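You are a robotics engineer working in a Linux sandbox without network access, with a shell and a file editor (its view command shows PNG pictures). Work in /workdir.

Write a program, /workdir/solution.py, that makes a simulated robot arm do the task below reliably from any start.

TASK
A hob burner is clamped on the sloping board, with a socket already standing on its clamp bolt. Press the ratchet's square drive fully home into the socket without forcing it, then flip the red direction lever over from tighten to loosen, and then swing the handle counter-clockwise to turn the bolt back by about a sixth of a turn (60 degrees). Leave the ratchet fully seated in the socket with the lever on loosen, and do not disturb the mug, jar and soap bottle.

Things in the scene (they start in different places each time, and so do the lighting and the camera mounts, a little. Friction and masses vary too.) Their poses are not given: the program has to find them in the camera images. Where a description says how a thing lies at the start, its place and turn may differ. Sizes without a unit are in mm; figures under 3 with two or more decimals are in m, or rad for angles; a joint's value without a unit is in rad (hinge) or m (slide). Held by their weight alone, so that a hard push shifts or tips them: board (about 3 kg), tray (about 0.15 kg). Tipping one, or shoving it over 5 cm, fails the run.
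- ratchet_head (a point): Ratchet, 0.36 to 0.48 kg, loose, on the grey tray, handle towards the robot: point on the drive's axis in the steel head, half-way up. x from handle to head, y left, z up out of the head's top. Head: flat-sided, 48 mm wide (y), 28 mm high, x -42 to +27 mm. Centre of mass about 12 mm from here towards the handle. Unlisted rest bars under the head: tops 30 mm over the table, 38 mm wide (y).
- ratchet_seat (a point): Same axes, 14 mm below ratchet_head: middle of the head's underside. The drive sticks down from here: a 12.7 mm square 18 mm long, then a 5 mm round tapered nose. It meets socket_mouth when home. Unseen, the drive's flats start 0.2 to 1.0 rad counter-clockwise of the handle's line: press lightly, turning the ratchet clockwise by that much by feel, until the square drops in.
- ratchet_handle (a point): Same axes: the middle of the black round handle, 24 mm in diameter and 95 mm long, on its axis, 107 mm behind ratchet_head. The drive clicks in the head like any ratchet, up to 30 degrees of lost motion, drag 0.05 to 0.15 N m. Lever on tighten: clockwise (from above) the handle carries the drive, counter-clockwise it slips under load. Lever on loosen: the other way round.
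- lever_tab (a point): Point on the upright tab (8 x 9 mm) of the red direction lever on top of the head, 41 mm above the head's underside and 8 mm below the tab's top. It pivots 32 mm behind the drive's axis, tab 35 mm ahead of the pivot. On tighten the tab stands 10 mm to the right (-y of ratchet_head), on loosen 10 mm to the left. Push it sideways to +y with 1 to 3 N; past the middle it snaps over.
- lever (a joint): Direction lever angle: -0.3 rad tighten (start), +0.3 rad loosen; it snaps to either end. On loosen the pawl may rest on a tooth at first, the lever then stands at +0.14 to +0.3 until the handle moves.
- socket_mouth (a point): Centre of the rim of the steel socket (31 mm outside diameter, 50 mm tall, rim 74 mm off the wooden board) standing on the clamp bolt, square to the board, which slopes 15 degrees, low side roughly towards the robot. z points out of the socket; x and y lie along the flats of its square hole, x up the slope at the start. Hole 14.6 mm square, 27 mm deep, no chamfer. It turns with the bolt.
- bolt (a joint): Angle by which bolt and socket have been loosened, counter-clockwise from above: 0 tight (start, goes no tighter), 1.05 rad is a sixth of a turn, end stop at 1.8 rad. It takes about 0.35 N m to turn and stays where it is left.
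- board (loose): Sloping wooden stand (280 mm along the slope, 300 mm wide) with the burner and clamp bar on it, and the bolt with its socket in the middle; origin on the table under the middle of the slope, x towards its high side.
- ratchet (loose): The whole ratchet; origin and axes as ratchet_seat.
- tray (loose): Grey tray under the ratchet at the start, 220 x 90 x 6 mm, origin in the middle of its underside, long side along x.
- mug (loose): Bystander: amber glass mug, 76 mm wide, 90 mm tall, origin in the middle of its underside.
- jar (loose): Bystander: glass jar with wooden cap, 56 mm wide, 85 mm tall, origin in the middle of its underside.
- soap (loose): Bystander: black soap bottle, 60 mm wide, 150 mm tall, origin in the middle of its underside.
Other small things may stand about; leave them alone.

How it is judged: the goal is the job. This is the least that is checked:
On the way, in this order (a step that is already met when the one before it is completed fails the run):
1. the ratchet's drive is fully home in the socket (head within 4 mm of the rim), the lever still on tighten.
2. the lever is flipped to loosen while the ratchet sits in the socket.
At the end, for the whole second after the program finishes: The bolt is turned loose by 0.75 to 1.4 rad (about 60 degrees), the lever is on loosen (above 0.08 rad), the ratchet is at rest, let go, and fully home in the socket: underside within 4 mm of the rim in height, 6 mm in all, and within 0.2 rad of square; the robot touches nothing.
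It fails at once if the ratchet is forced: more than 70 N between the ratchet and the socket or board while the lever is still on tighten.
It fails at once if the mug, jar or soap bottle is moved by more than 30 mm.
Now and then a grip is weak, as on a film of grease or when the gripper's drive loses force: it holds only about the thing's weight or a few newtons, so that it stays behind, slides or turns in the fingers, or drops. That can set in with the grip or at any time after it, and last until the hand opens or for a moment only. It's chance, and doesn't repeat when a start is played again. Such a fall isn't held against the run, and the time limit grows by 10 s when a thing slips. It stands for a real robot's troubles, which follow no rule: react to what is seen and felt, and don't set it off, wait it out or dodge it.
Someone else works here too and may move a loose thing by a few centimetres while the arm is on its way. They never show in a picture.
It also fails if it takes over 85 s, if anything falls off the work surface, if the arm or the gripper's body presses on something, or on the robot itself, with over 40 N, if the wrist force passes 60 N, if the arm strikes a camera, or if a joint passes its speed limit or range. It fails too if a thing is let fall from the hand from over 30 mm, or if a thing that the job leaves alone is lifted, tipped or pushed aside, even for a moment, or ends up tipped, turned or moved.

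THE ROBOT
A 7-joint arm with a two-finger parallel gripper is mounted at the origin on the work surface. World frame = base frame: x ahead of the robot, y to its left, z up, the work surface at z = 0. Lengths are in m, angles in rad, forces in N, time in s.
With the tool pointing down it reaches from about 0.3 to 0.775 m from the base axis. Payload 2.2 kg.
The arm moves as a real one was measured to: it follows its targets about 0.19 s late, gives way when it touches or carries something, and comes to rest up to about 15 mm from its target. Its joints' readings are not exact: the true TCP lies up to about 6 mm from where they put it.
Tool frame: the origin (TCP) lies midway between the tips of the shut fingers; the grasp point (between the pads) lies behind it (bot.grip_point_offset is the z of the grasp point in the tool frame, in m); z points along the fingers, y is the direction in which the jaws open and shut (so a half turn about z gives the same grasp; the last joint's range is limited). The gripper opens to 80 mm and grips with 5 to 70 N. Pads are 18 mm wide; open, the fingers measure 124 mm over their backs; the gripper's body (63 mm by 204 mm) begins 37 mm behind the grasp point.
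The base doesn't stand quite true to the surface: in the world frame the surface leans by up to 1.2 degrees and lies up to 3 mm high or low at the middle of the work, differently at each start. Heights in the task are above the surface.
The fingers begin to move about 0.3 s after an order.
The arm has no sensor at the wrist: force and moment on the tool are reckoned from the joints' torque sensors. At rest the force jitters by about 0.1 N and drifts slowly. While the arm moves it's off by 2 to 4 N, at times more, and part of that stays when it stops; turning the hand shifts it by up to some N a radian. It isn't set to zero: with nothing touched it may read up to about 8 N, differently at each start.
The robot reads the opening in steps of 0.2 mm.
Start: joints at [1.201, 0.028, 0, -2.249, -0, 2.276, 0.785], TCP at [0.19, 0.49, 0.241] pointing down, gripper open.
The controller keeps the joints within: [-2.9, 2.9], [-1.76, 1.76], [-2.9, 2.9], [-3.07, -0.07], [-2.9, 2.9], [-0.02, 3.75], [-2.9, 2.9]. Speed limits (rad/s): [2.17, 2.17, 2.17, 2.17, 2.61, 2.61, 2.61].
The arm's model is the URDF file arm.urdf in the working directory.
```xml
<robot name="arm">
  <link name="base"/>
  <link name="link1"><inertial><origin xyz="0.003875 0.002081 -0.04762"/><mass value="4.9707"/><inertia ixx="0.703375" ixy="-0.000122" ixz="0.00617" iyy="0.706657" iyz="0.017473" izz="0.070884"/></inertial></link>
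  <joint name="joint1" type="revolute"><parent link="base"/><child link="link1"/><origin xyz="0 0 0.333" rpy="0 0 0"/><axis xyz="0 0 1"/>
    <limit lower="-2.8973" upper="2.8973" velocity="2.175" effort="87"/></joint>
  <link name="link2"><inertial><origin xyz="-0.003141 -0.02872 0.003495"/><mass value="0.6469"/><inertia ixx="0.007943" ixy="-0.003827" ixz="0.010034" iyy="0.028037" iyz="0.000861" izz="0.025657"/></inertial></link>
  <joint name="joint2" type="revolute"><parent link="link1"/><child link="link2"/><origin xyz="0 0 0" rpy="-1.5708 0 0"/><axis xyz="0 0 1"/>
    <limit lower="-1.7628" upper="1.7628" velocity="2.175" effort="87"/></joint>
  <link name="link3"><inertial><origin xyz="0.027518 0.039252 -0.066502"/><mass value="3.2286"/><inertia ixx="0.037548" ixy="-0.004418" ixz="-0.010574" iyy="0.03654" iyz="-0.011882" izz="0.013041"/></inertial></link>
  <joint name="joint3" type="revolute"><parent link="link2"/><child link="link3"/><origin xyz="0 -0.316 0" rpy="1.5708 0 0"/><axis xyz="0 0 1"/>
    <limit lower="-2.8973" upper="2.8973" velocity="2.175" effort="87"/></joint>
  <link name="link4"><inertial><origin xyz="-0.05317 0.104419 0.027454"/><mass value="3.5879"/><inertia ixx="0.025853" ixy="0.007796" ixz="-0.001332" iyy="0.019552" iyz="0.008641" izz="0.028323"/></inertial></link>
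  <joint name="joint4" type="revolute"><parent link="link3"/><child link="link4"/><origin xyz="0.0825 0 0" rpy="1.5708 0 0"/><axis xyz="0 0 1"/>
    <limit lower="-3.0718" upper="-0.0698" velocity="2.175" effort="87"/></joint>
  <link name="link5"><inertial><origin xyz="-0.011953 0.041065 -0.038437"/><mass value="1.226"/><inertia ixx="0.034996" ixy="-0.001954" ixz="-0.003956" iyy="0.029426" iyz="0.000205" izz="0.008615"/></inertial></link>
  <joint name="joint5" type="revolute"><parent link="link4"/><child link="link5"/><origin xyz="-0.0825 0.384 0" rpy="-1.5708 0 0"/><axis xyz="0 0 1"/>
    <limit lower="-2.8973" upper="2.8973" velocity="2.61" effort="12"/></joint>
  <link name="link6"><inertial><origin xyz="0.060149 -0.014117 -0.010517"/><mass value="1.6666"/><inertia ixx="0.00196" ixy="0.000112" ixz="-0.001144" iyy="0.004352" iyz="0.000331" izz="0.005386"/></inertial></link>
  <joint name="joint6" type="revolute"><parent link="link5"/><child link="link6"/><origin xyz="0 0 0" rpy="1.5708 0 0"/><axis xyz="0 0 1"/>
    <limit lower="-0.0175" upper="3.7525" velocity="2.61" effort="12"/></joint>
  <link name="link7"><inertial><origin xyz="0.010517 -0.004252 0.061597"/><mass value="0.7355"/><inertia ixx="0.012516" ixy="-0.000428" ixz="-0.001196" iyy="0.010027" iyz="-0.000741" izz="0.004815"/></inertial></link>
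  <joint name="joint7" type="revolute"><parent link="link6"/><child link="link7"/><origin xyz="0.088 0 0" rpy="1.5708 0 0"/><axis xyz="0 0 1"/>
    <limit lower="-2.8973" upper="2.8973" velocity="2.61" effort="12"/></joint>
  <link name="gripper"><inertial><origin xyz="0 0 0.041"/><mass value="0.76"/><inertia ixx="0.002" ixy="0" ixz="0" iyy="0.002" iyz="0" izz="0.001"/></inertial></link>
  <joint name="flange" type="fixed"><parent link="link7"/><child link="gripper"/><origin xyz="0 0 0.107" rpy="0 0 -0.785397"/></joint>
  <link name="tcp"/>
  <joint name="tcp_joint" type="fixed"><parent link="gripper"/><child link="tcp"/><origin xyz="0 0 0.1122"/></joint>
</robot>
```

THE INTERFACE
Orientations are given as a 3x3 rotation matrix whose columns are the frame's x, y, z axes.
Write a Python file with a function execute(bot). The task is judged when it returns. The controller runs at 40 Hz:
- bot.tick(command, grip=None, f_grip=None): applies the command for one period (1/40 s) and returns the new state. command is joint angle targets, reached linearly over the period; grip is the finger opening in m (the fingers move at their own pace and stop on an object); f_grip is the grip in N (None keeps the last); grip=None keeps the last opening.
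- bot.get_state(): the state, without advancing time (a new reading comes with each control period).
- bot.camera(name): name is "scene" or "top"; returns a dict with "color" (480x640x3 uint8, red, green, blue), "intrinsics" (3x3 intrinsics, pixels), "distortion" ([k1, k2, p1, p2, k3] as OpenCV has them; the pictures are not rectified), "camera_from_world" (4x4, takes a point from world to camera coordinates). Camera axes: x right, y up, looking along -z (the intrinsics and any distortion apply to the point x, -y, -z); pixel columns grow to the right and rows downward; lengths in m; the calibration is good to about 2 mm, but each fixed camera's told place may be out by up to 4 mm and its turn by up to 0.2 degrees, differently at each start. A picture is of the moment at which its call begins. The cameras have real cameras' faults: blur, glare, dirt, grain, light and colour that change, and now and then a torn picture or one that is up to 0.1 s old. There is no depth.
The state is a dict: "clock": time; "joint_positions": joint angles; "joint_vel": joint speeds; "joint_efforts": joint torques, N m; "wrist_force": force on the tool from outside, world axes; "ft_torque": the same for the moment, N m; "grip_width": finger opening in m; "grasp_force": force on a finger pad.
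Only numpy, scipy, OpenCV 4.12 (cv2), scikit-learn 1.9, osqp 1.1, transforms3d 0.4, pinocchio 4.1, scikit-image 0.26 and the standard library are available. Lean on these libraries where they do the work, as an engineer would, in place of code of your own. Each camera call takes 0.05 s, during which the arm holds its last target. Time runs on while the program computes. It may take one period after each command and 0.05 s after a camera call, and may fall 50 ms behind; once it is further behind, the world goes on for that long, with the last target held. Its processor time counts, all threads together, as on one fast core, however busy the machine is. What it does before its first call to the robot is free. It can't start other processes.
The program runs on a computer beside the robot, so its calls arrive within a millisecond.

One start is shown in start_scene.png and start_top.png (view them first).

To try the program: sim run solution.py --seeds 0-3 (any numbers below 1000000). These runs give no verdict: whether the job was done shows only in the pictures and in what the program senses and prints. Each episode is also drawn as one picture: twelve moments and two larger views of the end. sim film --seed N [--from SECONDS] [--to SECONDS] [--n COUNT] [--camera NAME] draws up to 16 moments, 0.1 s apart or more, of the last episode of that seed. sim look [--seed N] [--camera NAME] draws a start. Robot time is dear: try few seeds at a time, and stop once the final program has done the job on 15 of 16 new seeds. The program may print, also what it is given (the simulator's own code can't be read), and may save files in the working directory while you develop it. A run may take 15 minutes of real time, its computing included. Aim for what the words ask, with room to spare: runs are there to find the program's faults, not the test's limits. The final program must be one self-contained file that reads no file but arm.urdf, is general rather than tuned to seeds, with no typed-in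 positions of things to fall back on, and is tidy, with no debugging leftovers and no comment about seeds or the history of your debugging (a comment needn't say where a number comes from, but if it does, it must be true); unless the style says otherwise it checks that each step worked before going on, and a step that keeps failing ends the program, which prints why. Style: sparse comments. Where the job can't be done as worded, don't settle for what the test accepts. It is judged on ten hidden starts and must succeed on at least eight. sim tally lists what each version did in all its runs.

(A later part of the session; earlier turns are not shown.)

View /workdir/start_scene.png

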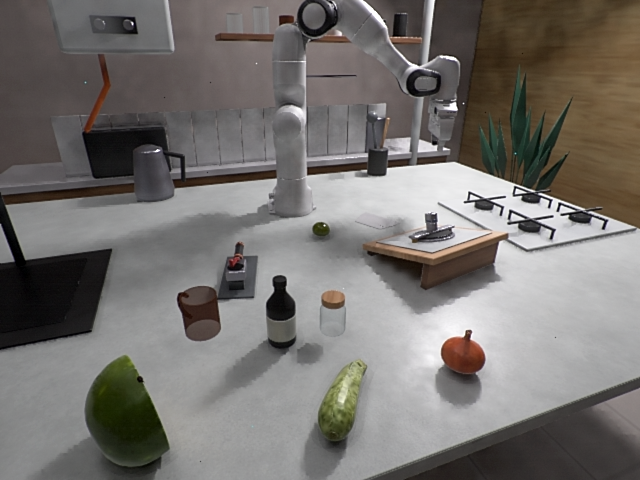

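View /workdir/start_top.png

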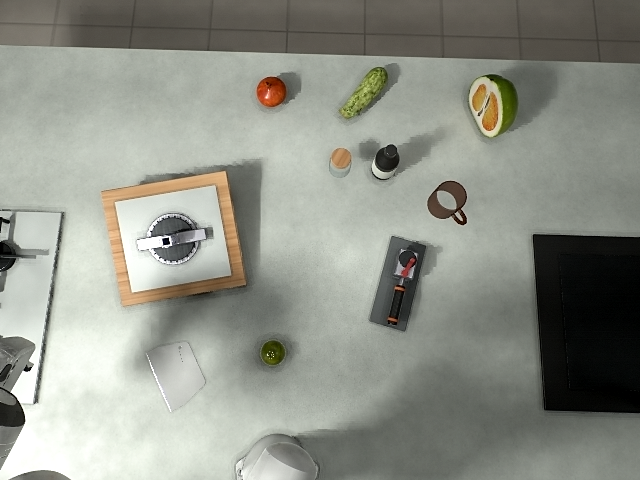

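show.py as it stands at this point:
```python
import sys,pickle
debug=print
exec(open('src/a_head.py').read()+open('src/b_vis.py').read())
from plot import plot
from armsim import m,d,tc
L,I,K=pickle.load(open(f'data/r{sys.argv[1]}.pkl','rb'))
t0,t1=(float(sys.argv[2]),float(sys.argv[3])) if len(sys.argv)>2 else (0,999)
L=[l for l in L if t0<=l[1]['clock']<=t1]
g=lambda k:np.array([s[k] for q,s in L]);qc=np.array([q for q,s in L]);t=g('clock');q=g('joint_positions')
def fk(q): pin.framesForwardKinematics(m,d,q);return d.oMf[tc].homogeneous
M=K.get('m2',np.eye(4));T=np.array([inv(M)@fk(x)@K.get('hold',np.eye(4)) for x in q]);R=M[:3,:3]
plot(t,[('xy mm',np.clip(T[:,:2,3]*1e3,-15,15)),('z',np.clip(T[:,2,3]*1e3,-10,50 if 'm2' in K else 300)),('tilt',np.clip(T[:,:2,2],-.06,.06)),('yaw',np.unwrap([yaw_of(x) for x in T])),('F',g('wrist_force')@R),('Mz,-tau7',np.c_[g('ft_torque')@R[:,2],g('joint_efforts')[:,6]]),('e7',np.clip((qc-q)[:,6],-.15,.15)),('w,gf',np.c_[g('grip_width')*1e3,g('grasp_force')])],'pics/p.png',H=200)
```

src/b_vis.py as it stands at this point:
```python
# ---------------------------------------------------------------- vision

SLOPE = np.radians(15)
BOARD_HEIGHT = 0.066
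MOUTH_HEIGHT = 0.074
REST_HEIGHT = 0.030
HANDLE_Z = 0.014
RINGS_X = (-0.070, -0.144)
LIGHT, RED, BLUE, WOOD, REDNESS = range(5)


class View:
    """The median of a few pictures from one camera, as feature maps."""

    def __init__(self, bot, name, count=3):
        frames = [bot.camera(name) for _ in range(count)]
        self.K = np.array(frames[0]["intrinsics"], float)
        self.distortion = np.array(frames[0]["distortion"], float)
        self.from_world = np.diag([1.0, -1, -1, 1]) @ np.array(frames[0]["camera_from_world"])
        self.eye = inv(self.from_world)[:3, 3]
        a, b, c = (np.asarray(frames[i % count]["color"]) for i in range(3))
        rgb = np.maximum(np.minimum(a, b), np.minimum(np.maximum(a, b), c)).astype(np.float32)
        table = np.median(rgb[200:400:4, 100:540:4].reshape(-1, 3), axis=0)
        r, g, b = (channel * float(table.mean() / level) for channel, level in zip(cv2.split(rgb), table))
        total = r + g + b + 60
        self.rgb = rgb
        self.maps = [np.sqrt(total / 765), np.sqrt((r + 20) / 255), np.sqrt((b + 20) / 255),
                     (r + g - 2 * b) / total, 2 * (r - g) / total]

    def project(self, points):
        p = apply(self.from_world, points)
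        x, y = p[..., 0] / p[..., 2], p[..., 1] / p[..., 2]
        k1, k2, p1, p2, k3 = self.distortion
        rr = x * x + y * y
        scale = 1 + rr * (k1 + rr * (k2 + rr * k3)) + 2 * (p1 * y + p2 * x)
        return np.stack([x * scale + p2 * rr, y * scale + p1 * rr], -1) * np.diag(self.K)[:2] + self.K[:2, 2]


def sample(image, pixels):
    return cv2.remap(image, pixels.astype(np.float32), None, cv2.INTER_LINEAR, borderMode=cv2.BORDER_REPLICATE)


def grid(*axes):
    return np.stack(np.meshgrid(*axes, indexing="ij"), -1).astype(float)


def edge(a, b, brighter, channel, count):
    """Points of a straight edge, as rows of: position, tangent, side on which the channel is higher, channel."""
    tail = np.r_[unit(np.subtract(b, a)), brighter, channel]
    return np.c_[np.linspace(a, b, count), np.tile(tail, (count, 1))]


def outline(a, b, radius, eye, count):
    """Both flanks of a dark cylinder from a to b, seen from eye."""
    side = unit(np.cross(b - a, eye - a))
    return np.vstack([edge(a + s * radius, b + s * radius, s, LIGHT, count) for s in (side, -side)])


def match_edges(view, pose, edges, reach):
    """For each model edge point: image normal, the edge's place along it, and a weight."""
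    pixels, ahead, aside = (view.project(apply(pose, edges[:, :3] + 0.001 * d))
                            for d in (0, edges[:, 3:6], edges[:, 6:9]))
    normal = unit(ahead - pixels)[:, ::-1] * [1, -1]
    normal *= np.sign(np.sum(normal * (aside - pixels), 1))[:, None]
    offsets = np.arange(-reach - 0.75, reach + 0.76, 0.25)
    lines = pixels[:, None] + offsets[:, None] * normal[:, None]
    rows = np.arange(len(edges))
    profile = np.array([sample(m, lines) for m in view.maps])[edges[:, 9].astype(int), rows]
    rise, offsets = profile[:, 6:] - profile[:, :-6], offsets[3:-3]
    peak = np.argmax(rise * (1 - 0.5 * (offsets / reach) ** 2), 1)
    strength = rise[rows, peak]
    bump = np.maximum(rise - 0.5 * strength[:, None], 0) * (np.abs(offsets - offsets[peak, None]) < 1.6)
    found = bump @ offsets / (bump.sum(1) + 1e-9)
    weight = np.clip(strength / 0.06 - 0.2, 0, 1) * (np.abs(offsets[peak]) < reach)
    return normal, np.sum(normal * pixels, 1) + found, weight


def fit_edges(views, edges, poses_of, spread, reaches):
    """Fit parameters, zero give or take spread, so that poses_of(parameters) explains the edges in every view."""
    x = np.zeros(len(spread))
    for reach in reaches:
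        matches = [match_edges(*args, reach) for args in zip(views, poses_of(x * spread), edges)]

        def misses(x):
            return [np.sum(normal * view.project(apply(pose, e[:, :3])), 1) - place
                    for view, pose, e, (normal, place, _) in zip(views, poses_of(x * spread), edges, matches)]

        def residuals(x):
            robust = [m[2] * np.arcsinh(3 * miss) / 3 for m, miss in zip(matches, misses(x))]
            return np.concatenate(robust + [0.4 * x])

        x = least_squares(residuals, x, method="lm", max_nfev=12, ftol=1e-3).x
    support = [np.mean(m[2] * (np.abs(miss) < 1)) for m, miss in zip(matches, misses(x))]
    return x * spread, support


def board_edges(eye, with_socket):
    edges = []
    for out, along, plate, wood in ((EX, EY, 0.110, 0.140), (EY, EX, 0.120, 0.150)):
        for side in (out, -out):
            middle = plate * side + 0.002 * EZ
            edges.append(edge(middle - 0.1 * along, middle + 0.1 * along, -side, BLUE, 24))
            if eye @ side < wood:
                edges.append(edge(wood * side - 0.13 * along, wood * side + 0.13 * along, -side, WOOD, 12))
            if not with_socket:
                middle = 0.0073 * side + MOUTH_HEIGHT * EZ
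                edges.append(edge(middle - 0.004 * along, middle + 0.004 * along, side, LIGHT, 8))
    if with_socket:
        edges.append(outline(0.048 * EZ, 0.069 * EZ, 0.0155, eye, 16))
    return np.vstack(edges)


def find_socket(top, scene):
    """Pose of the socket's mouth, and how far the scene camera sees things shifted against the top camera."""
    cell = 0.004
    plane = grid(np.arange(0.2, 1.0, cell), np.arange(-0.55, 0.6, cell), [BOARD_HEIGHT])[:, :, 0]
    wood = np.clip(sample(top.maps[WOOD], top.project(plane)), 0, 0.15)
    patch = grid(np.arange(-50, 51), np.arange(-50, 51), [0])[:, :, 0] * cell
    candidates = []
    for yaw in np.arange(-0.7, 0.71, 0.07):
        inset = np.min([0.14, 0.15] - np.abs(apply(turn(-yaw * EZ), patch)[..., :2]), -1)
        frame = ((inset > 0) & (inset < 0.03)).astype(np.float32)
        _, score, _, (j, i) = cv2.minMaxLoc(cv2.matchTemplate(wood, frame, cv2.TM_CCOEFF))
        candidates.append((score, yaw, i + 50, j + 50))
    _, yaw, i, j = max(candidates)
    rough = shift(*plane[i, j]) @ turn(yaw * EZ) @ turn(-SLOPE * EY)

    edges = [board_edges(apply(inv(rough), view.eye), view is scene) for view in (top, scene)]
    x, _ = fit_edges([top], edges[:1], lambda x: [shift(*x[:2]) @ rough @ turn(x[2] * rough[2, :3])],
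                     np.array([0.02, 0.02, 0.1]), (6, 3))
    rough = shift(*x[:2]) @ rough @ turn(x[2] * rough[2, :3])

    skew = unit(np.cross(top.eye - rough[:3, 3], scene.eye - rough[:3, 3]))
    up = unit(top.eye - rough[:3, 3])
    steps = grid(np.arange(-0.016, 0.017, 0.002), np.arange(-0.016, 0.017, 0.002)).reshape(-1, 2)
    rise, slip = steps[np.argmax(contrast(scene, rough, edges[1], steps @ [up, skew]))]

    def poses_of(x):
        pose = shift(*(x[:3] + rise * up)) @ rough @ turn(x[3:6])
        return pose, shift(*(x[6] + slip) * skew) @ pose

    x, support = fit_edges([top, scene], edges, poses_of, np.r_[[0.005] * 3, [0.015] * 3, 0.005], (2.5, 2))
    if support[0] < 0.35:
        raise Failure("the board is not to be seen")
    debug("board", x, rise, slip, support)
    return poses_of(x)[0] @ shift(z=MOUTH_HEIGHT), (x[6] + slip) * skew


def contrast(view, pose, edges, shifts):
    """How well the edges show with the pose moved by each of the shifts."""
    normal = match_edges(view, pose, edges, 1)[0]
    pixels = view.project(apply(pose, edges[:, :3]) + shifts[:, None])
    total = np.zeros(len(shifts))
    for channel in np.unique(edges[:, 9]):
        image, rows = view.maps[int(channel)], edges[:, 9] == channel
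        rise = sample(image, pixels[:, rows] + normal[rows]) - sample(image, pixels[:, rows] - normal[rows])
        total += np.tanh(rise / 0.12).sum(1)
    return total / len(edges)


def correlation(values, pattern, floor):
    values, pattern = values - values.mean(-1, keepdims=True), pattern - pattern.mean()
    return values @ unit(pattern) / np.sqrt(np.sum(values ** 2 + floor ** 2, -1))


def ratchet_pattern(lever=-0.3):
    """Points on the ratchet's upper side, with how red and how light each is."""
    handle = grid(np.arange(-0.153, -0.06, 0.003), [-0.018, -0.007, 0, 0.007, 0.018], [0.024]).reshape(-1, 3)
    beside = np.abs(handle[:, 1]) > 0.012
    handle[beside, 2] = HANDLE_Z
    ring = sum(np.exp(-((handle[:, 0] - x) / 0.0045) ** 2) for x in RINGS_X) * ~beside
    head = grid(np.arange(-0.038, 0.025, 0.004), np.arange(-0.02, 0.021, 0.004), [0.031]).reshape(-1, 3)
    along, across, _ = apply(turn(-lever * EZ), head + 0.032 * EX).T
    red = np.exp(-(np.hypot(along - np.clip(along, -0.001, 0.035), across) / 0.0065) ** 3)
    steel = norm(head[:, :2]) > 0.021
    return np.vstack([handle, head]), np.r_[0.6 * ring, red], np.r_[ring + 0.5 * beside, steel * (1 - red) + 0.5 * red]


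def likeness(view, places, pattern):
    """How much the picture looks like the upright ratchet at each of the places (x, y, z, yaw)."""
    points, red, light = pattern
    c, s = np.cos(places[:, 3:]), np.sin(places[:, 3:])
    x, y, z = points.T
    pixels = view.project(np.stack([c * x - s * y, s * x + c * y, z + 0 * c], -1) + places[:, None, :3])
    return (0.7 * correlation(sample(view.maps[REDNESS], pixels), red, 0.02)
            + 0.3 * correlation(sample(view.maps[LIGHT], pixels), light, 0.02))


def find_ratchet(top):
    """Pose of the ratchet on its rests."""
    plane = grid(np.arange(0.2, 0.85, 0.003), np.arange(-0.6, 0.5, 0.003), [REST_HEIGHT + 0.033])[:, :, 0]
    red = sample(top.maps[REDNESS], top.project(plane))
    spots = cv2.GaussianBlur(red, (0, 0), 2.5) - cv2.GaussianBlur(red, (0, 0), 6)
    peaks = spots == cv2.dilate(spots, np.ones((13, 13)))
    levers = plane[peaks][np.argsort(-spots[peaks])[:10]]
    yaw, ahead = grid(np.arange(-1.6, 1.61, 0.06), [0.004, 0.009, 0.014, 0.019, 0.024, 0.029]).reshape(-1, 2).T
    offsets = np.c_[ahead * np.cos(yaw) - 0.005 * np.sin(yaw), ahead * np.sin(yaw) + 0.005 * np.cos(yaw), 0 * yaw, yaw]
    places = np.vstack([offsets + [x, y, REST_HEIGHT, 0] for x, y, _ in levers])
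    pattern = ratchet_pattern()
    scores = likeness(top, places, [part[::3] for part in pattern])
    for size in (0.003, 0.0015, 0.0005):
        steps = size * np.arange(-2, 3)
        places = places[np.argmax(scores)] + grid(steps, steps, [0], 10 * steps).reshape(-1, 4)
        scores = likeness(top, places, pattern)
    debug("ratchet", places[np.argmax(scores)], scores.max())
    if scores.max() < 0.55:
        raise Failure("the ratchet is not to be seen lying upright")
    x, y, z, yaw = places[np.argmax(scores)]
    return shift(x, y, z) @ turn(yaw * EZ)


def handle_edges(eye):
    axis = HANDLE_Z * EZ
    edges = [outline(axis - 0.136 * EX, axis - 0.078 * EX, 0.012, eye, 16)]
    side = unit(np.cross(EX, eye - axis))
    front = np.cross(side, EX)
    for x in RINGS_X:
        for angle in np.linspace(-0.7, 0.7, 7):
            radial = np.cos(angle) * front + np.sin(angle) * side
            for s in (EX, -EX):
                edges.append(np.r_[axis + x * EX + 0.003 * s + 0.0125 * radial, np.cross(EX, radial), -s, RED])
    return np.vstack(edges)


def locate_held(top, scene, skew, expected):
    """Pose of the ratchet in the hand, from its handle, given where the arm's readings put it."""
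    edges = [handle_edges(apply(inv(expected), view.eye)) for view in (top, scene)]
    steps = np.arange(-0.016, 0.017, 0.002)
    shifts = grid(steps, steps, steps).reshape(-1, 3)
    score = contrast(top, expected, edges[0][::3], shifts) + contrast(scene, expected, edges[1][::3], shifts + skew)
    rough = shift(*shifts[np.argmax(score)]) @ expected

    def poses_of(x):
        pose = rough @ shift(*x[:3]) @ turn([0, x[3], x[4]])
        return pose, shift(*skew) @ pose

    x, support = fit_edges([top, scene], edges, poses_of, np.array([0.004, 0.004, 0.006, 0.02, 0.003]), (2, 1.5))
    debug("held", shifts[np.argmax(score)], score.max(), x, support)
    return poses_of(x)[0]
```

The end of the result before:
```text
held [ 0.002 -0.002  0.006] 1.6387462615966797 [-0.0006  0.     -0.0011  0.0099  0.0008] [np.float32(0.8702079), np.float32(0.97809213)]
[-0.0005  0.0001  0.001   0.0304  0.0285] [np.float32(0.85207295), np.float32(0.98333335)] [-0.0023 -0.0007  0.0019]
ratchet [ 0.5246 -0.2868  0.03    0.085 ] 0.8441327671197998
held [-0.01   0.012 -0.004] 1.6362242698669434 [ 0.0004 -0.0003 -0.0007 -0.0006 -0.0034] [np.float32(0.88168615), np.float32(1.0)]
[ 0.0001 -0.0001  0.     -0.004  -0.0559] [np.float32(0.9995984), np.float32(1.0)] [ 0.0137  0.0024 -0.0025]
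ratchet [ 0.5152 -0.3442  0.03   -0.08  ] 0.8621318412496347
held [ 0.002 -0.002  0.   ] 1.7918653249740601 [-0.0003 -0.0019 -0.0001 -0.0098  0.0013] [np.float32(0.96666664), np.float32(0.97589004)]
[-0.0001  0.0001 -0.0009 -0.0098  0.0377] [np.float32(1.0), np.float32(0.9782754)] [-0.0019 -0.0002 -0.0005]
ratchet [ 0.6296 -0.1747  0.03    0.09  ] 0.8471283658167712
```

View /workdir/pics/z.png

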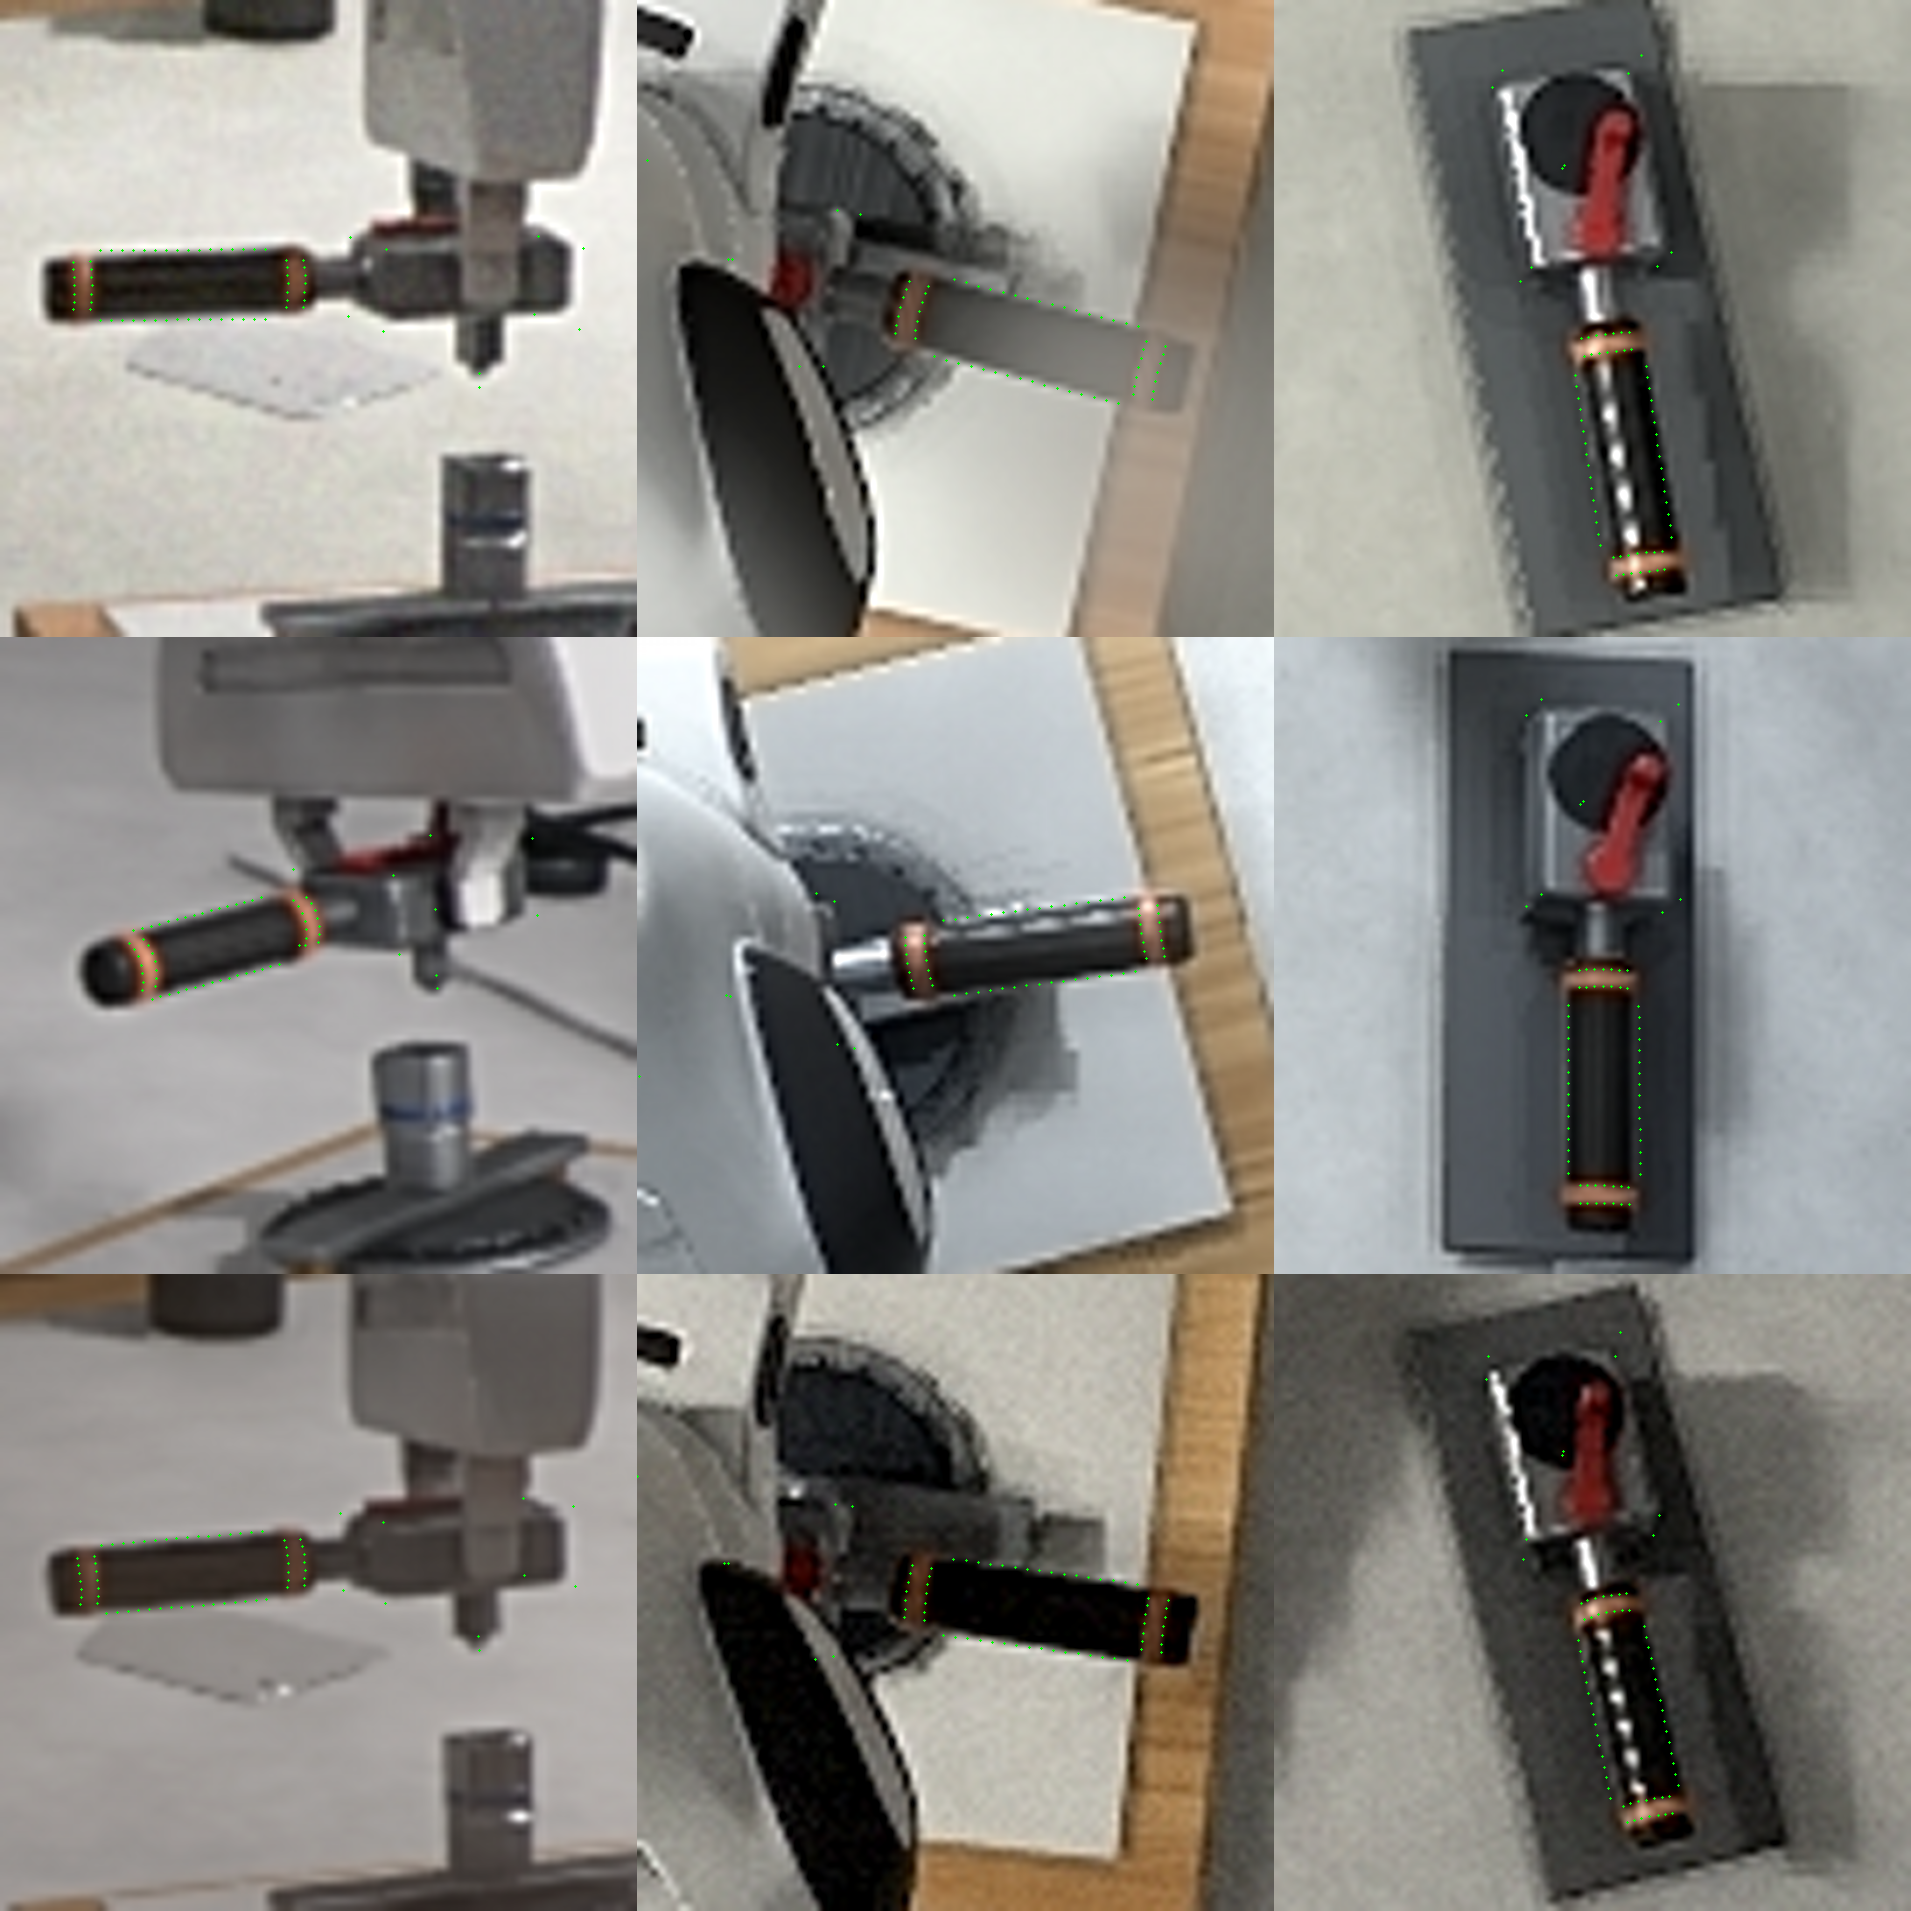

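```bash
cd /workdir; python - <<'E'
s=open('src/b_vis.py').read()
s=s.replace("RINGS_X = (-0.070, -0.144)","RINGS_X = (-0.0693, -0.1433)")
s=s.replace('''eye, 16))
    return np.vstack(edges)


def find_socket''','''eye, 16))
        side = unit(np.cross(EZ, eye))
        far = MOUTH_HEIGHT * EZ + 0.013 * np.cross(EZ, side)
        edges.append(edge(far - 0.009 * side, far + 0.009 * side, EZ, LIGHT, 16))
    return np.vstack(edges)


def find_socket''')
s=s[:s.index("def locate_held")]+'''def underside_edges(eye, with_drive):
    y = 0.022 * np.sign(eye[1])
    edges = [edge([-0.038, y, 0.001], [-0.022, y, 0.001], -EZ, LIGHT, 8)]
    if with_drive:
        edges.append(outline(-0.016 * EZ, -0.007 * EZ, 0.008, eye, 15))
    return np.vstack(edges)


def locate_ratchet(top, scene, skew, expected, with_drive):
    """Pose of the ratchet near where it is expected, and the share of its edges seen by each camera."""
    eyes = [apply(inv(expected), view.eye) for view in (top, scene)]
    edges = [handle_edges(eyes[0]), np.vstack([handle_edges(eyes[1]), underside_edges(eyes[1], with_drive)])]
    shifts = 0.0025 * grid(range(-12, 13), range(-6, 7), range(-8, 6)).reshape(-1, 3) @ expected[:3, :3].T
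    best = -np.inf
    for pitch in (0, -0.1, 0.1, -0.2, 0.2, -0.3, 0.3, -0.4, 0.4):
        pose = expected @ shift(*BALANCE) @ turn(pitch * EY) @ shift(*-BALANCE)
        score = contrast(top, pose, edges[0][::3], shifts) + contrast(scene, pose, edges[1][::3], shifts + skew)
        if score.max() > best:
            best, rough = score.max(), shift(*shifts[np.argmax(score)]) @ pose
        if best > 1.45:
            break

    def poses_of(x):
        pose = rough @ shift(*x[:3]) @ turn([0, x[3], x[4]])
        return pose, shift(*skew) @ pose

    x, support = fit_edges([top, scene], edges, poses_of, np.array([0.005, 0.005, 0.005, 0.05, 0.04]), (2.5, 2, 1.5))
    debug("held", best, pitch, x, support)
    return poses_of(x)[0], support


def has_moved(before, after, point):
    """Whether the red thing seen at the point in the first view is elsewhere in the second."""
    pixel = tuple(before.project(point))
    patch = cv2.getRectSubPix(before.maps[REDNESS], (21, 21), pixel)
    around = cv2.getRectSubPix(after.maps[REDNESS], (71, 71), pixel)
    scores = cv2.matchTemplate(around, patch, cv2.TM_CCOEFF_NORMED)
    debug("moved?", scores.max(), scores[24:27, 24:27].max())
    return scores.max() > max(0.6, scores[24:27, 24:27].max() + 0.03)


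'''
s=s.replace("LIGHT, RED, BLUE","BALANCE = np.array([-0.012, 0, 0.014])\nLIGHT, RED, BLUE",1)
open('src/b_vis.py','w').write(s)
E
cat > src/d_task.py <<'E'
# ---------------------------------------------------------------- job

DOWN = turn(np.pi * EX)
HEAD_WIDTH = 0.048
CLOSED = 0.036  # empty fingers stop short of the lever's tab
GRIP_X = -0.011
PALM_Z = 0.0032  # TCP above the head's underside when the palm rests on the lever's tab
WEIGHT = 4.1
ENTRY_ANGLE = 1.55  # handle across the slope, where both cameras see it
SIXTH = np.pi / 3


class Slip(Failure):
    """The ratchet is no longer held as it should be."""


class Job:
    def __init__(self, bot):
        self.bot = bot
        self.arm = Arm(bot)

    def look(self):
        return View(self.bot, "top"), View(self.bot, "scene")

    def survey(self):
        top, self.first_scene = self.look()
        self.seen_mouth, self.skew = find_socket(top, self.first_scene)
        self.rest = find_ratchet(top)

    def withdraw(self):
        arm = self.arm
        arm.move(shift(z=max(0.0, 0.23 - arm.goal[2, 3])) @ arm.goal)
        arm.move(shift(0.33, 0.33, 0.28) @ turn(0.8 * EZ) @ DOWN, 0.35)

    def palm_down(self, length):
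        """Lower the open hand until the palm meets the lever's tab, then ease off; returns the touching pose."""
        arm = self.arm
        if not arm.advance(length, 0.03, 4):
            raise Failure("the palm did not meet the ratchet")
        touch = arm.goal
        arm.move(touch @ shift(z=-0.003))
        return touch

    def close(self, **how):
        arm = self.arm
        arm.grip(CLOSED, 70, **how)
        debug("gripped", arm.width, arm.state["grasp_force"])
        if abs(arm.width - HEAD_WIDTH) > 0.003:
            raise Failure("the fingers did not close on the head's flats")

    def pick_up(self):
        arm = self.arm
        over = self.rest @ shift(GRIP_X)
        arm.opening = 0.08
        arm.move(over @ shift(z=0.18) @ DOWN, 0.35)
        arm.move(over @ shift(z=0.06) @ DOWN)
        arm.settle(0.002)
        if has_moved(self.first_scene, View(self.bot, "scene"), apply(self.rest, [-0.02, -0.004, 0.035])):
            raise Failure("the ratchet was moved")
        touch = self.palm_down(0.072)
        debug("touch", touch[:3, 3])
        if touch[2, 3] > REST_HEIGHT + 0.018:
            raise Failure("a finger came down on the ratchet")
        self.close()
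        self.hold = inv(shift(GRIP_X, 0, PALM_Z + arm.pose[2, 3] - touch[2, 3]) @ DOWN)
        arm.payload = WEIGHT
        arm.move(shift(z=0.175) @ arm.goal, 0.15)
        if arm.width < HEAD_WIDTH - 0.004:
            raise Failure("the ratchet stayed behind")

    def hand_at(self, angle, x=0.0, y=0.0, z=0.0):
        """The hand's pose for the ratchet's seat at a place and angle in the socket's frame."""
        return self.mouth @ shift(x, y, z) @ turn(angle * EZ) @ inv(self.hold)

    def seat(self):
        return (inv(self.mouth) @ self.arm.pose @ self.hold)[:3, 3]

    def line_up(self):
        """Hover over the socket and measure ratchet against socket, which cancels camera and joint errors."""
        arm = self.arm
        self.mouth = self.seen_mouth
        arm.move(self.hand_at(ENTRY_ANGLE, z=0.048))
        arm.wait(0.3)
        top, scene = self.look()
        arm.read(self.bot.get_state())
        expected = arm.pose @ self.hold
        if arm.width < HEAD_WIDTH - 0.004:
            raise Slip("the ratchet fell out of the hand")
        mouth, _ = find_socket(top, scene)
        debug("board shift", (mouth - self.seen_mouth)[:3, 3])
        if distance(mouth, self.seen_mouth) > 0.004:
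            self.seen_mouth = mouth
        seen, support = locate_ratchet(top, scene, self.skew, expected, True)
        if support[1] < 0.5:
            raise Failure("the ratchet is not to be seen in the hand")
        twist = turn(pin.log3(expected[:3, :3].T @ seen[:3, :3]))
        self.hold = self.hold @ shift(*BALANCE) @ twist @ shift(*-BALANCE)
        offset = (seen - arm.pose @ self.hold)[:3, 3]
        debug("offset", offset, pin.log3(twist[:3, :3]))
        self.mouth = shift(*-offset) @ self.seen_mouth
        KEEP.update(mouth=self.seen_mouth, skew=self.skew, hold=self.hold, m2=self.mouth)
        self.angle = ENTRY_ANGLE
        arm.move(self.hand_at(self.angle, z=0.031))
        arm.settle(0.001, 0.5)

    def press(self, force, sideways=(0, 0), follow=0.1):
        """One period of pressing the ratchet along the socket's axis, letting the socket guide it."""
        seat, axes = self.seat(), self.mouth[:3, :3]
        self.centre += follow * (seat[:2] - self.centre)
        self.arm.step(self.hand_at(self.angle, *self.centre, seat[2]), push=axes @ [*sideways, -force],
                      at=self.mouth[:3, 3], soft=axes.T)

    def find_hole(self):
        """Set the nose down and, if it stands on the rim, slide it in a spiral until it sinks in."""
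        arm = self.arm
        arm.advance(0.035, 0.02, 3)
        landing = self.seat()
        debug("landed", landing)
        if landing[2] > 0.0205:
            normal = self.mouth[:3, 2]
            for t in np.arange(0, 5, DT):
                phase = 9 * np.sqrt(t)
                x, y = landing[:2] + 0.00045 * phase * np.array([np.cos(phase), np.sin(phase)])
                arm.step(self.hand_at(self.angle, x, y, self.seat()[2]), push=-5 * normal, at=self.mouth[:3, 3],
                         soft=[normal])
                caught = norm((arm.fk(arm.q_due) - arm.pose)[:3, 3]) > 0.005
                if caught or self.seat()[2] < landing[2] - 0.002:
                    break
            debug("spiral", t, caught, self.seat())
        self.centre = self.seat()[:2]

    def turn_in(self):
        """Press lightly and turn clockwise, with a slight wiggle, until the square drops in."""
        for _ in range(12):
            self.press(8)
        level = self.seat()[2]
        t = 0
        while self.seat()[2] > min(level - 0.003, 0.013) and self.seat()[2] > 0.008:
            if self.angle < ENTRY_ANGLE - 1.7 or norm(self.centre) > 0.014:
                raise Failure("the square did not drop into the socket")
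            t += DT
            self.angle -= 0.4 * DT
            self.press(8, 2 * np.array([np.cos(12 * t), np.sin(12 * t)]), follow=0.02)
        debug("dropped", level, self.angle, self.seat())
        heights = deque([np.inf], maxlen=12)
        for t in np.arange(0, 4, DT):
            self.angle -= 0.25 * DT * (t < 0.2)
            wiggle = 3 * (t > 1) * np.array([np.cos(12 * t), np.sin(12 * t)])
            self.press(min(8 + 5 * t, 20), wiggle, follow=0.02)
            heights.append(self.seat()[2])
            if np.ptp(heights) < 0.0003 and heights[-1] < 0.005:
                debug("home", self.seat())
                return
        raise Failure("the drive stuck on its way into the socket")

    def insert(self):
        try:
            self.line_up()
            self.find_hole()
            self.turn_in()
        except Slip:
            raise
        except Failure:
            self.arm.place_goal(self.arm.pose)
            self.arm.move(shift(*0.03 * self.mouth[:3, 2]) @ self.arm.goal)
            raise
        self.mouth = self.mouth @ shift(*self.seat())

    def let_go(self):
        arm = self.arm
        arm.place_goal(self.hand_at(self.angle, *self.seat()))
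        arm.payload = 0
        arm.grip(0.07, 70, soft=np.eye(3))

    def flip_lever(self):
        """Close the fingers about the tab's place on loosen: one finger sweeps it over, then both feel it there."""
        arm = self.arm
        arm.opening = 0.07
        ratchet = self.mouth @ turn(self.angle * EZ)
        arm.move(ratchet @ shift(-0.003, 0, 0.040) @ DOWN)
        arm.move(ratchet @ shift(-0.002, 0.009, 0.040) @ DOWN)
        arm.grip(0.004, 5)
        width, where = arm.width, (inv(ratchet) @ arm.pose)[:3, 3]
        debug("tab", width, where, arm.state["grasp_force"])
        self.look()
        arm.grip(0.07, 20)
        arm.move(ratchet @ shift(-0.002, 0, 0.040) @ DOWN)
        if not (width > 0.006 and where[1] - width / 2 > 0):
            raise Failure("the lever's tab was not felt on the loosen side")

    def swing(self):
        arm = self.arm
        self.hold = inv(shift(-0.002, 0, 0.008) @ DOWN)
        arm.move(self.hand_at(self.angle))
        self.close(soft=np.eye(3))
        self.centre = self.seat()[:2]
        KEEP.update(hold=self.hold, m2=self.mouth)
        for _ in range(20):
            self.angle -= 0.4 * DT
            self.press(6)
        debug("swing", self.angle, self.seat())
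        for _ in range(140):
            self.angle += 0.5 * DT
            self.press(6)
        for _ in range(10):
            self.press(6)
        self.let_go()
        arm.move(arm.goal @ shift(z=-0.06))

    def run(self):
        def again():
            self.arm.payload = 0
            self.arm.grip(0.08, 20)
            self.withdraw()
            self.survey()

        self.survey()
        attempt(self.pick_up, 4, again)
        attempt(self.insert, 4)
        self.let_go()
        attempt(self.flip_lever, 3)
        self.swing()
        self.withdraw()
        self.look()


def attempt(step, tries, recover=None):
    for left in range(tries - 1, -1, -1):
        try:
            return step()
        except Slip:
            raise
        except Failure as failure:
            if not left:
                raise
            print(f"Trying again: {failure}.")
            if recover:
                recover()


def execute(bot):
    try:
        Job(bot).run()
    except Failure as failure:
        print(f"Giving up: {failure}.")
E
cat src/*.py > dev.py; sim run dev.py --seeds 0-3
```

```text
seed 0: ran (29.12 s, 0.17 s of it while the program computed)
  peaks (forces smoothed over 0.04 s; joint_speed as a share of its limit): {'wrist_N': 13.79, 'joint_speed': 0.8}
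  printed:
    0.0 board [ 0.0005 -0.0001 -0.0006  0.0044 -0.0024  0.0002  0.0002] 0.014 -0.002 [0.9434 0.7905]
    0.0 ratchet [ 0.5246 -0.2868  0.03    0.085 ] 0.8422
    3.9 moved? 0.9821 0.9821
    6.4 touch [ 0.5136 -0.2877  0.0348]
    7.2 gripped 0.048 68.6651
    10.3 board [-0.0003  0.0014 -0.0008  0.0074 -0.0002  0.0049 -0.0006] 0.014 -0.002 [0.4966 0.7866]
    10.3 board shift [-0.0007  0.0012 -0.0002]
    10.3 held 1.4836 0 [-0.0003 -0.0014  0.0032 -0.0449 -0.0235] [0.8323 0.9606]
    10.3 offset [-0.0029 -0.0028  0.0022] [-0.     -0.0449 -0.0235]
    12.3 landed [-0.0002 -0.0007  0.016 ]
    13.6 dropped 0.0157 1.17 [-0.0015 -0.0017  0.0125]
    14.2 home [ 0.0001 -0.0005 -0.002 ]
    16.8 tab 0.0098 [-0.0023  0.0086  0.0404] 5.0048
    19.7 gripped 0.0475 69.7421
    20.2 swing 0.92 [ 0.0003 -0.0001  0.0005]
    log 73040
seed 1: ran (47.07 s, 0.49 s of it while the program computed)
  peaks (forces smoothed over 0.04 s; joint_speed as a share of its limit): {'wrist_N': 9.04, 'joint_speed': 0.79}
  printed:
    0.0 board [-0.0001  0.0004 -0.0005  0.0045  0.0247  0.0046  0.0001] -0.006 -0.004 [0.9442 0.8787]
    0.0 ratchet [ 0.5152 -0.3442  0.03   -0.08  ] 0.8606
    4.0 moved? 0.999 0.999
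    6.6 touch [ 0.5043 -0.3433  0.0352]
    7.4 gripped 0.0475 69.868
    11.2 board [ 0.0001 -0.0008  0.0012  0.003   0.0251  0.0049 -0.0001] -0.008 -0.004 [0.4612 0.8715]
    11.2 board shift [-0.      0.0004 -0.0001]
    11.2 held 1.5078 0 [ 0.0013 -0.004  -0.0027  0.0185 -0.0456] [0.9923 0.9314]
    11.2 offset [-0.0051  0.0108 -0.0056] [-0.      0.0185 -0.0456]
    13.4 landed [ 0.0006 -0.0004  0.0164]
    Trying again: the square did not drop into the socket.
    20.5 board [ 0.0004 -0.0006  0.0014  0.0054  0.025   0.0007  0.0001] -0.008 -0.004 [0.4912 0.8733]
    20.5 board shift [ 0.0004 -0.0003  0.0001]
    20.5 held 1.7601 0 [-0.0008 -0.002  -0.0011  0.0086 -0.0107] [1.     0.9029]
    20.5 offset [-0.004   0.0113 -0.0064] [-0.      0.0086 -0.0107]
    22.6 landed [0.0009 0.0003 0.0151]
    Trying again: the square did not drop into the socket.
    29.7 board [-0.0001 -0.0005  0.0013  0.0062  0.0249  0.0082  0.0002] -0.008 -0.004 [0.4415 0.8727]
    29.7 board shift [ 0.0002 -0.0002 -0.    ]
    29.7 held 1.7146 0 [ 0.0018  0.0003 -0.0007 -0.0017 -0.003 ] [1.     0.9187]
    29.7 offset [-0.0039  0.0113 -0.0061] [-0.     -0.0017 -0.003 ]
    31.7 landed [0.001  0.0003 0.0154]
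    Trying again: the square did not drop into the socket.
    38.8 board [ 0.0004 -0.0005  0.0013  0.0048  0.0248  0.0038 -0.0018] -0.008 -0.002 [0.4477 0.8786]
    38.8 board shift [ 0.0001 -0.0001 -0.0001]
    38.8 held 1.7117 0 [-0.0004  0.0011  0.0002 -0.0083  0.0058] [0.9993 0.9233]
    38.8 offset [-0.0046  0.0113 -0.0055] [-0.     -0.0083  0.0058]
    40.8 landed [0.0009 0.     0.0163]
    Giving up: the square did not drop into the socket.
    log 52283
seed 2: ran (29.72 s, 0.2 s of it while the program computed)
  peaks (forces smoothed over 0.04 s; joint_speed as a share of its limit): {'wrist_N': 14.53, 'joint_speed': 0.8}; upsets: ['board was moved 19 mm at 9.4 s']
  printed:
    0.0 board [ 0.0001  0.0003 -0.0002  0.01   -0.0075 -0.0014 -0.0004] 0.006 -0.002 [0.9756 0.7677]
    0.0 ratchet [ 0.6296 -0.1747  0.03    0.09  ] 0.8435
    3.7 moved? 0.9937 0.9937
    6.4 touch [ 0.6186 -0.1757  0.0332]
    7.2 gripped 0.048 68.7616
    10.1 board [-0.0003  0.0005 -0.0006  0.0108 -0.0126  0.0006 -0.0005] 0.006 -0.002 [0.5642 0.7889]
    10.1 board shift [ 0.0162 -0.0086 -0.0006]
    10.1 held 1.7649 0 [-0.001   0.0024 -0.0003 -0.0129  0.0375] [0.9833 0.977 ]
    10.1 offset [-0.0002 -0.0038 -0.0004] [-0.     -0.0129  0.0375]
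    12.4 landed [0.0008 0.0004 0.016 ]
    14.4 dropped 0.0156 0.86 [ 0.0028 -0.0016  0.0124]
    15.0 home [ 0.0033 -0.0025 -0.0021]
    17.6 tab 0.0089 [-0.0016  0.009   0.0402] 5.0428
    20.6 gripped 0.0477 69.7184
    21.1 swing 0.61 [ 0.0006 -0.0007  0.0012]
    log 53609
seed 3: ran (28.9 s, 0.17 s of it while the program computed)
  peaks (forces smoothed over 0.04 s; joint_speed as a share of its limit): {'wrist_N': 14.15, 'joint_speed': 0.81}; upsets: ['board was moved 25 mm at 3.1 s']
  printed:
    0.0 board [ 0.0005  0.0002 -0.0012  0.0017 -0.0228 -0.0006  0.0004] 0.002 0.0 [0.9547 0.8543]
    0.0 ratchet [ 0.5241 -0.1561  0.03    0.315 ] 0.8161
    3.5 moved? 0.9846 0.9846
    6.2 touch [ 0.5136 -0.1595  0.0308]
    7.0 gripped 0.048 68.8033
    9.8 board [-0.0001  0.0003 -0.0015  0.0025 -0.0244 -0.0013  0.0003] 0.002 0.0 [0.5039 0.7989]
    9.8 board shift [-0.013   0.0215 -0.0003]
    9.8 held 1.8354 0 [ 0.0003 -0.0021  0.0036 -0.0325 -0.0251] [1.     0.9806]
    9.8 offset [-0.0018  0.0001 -0.005 ] [-0.     -0.0325 -0.0251]
    11.9 landed [ 0.0007 -0.0003  0.0163]
    13.2 dropped 0.0159 1.15 [-0.0018 -0.0016  0.0124]
    13.8 home [-0.0004 -0.0005 -0.0017]
    16.4 tab 0.0096 [-0.0018  0.0091  0.0406] 5.0026
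    19.4 gripped 0.0475 69.9943
    19.9 swing 0.9 [0.0001 0.0009 0.0003]
    log 08293
seed 0 drawn, picture: /workdir/pics/film_20_0.png
seed 1 drawn, picture: /workdir/pics/film_20_1.png
seed 2 drawn, picture: /workdir/pics/film_20_2.png
seed 3 drawn, picture: /workdir/pics/film_20_3.png
4 run
```

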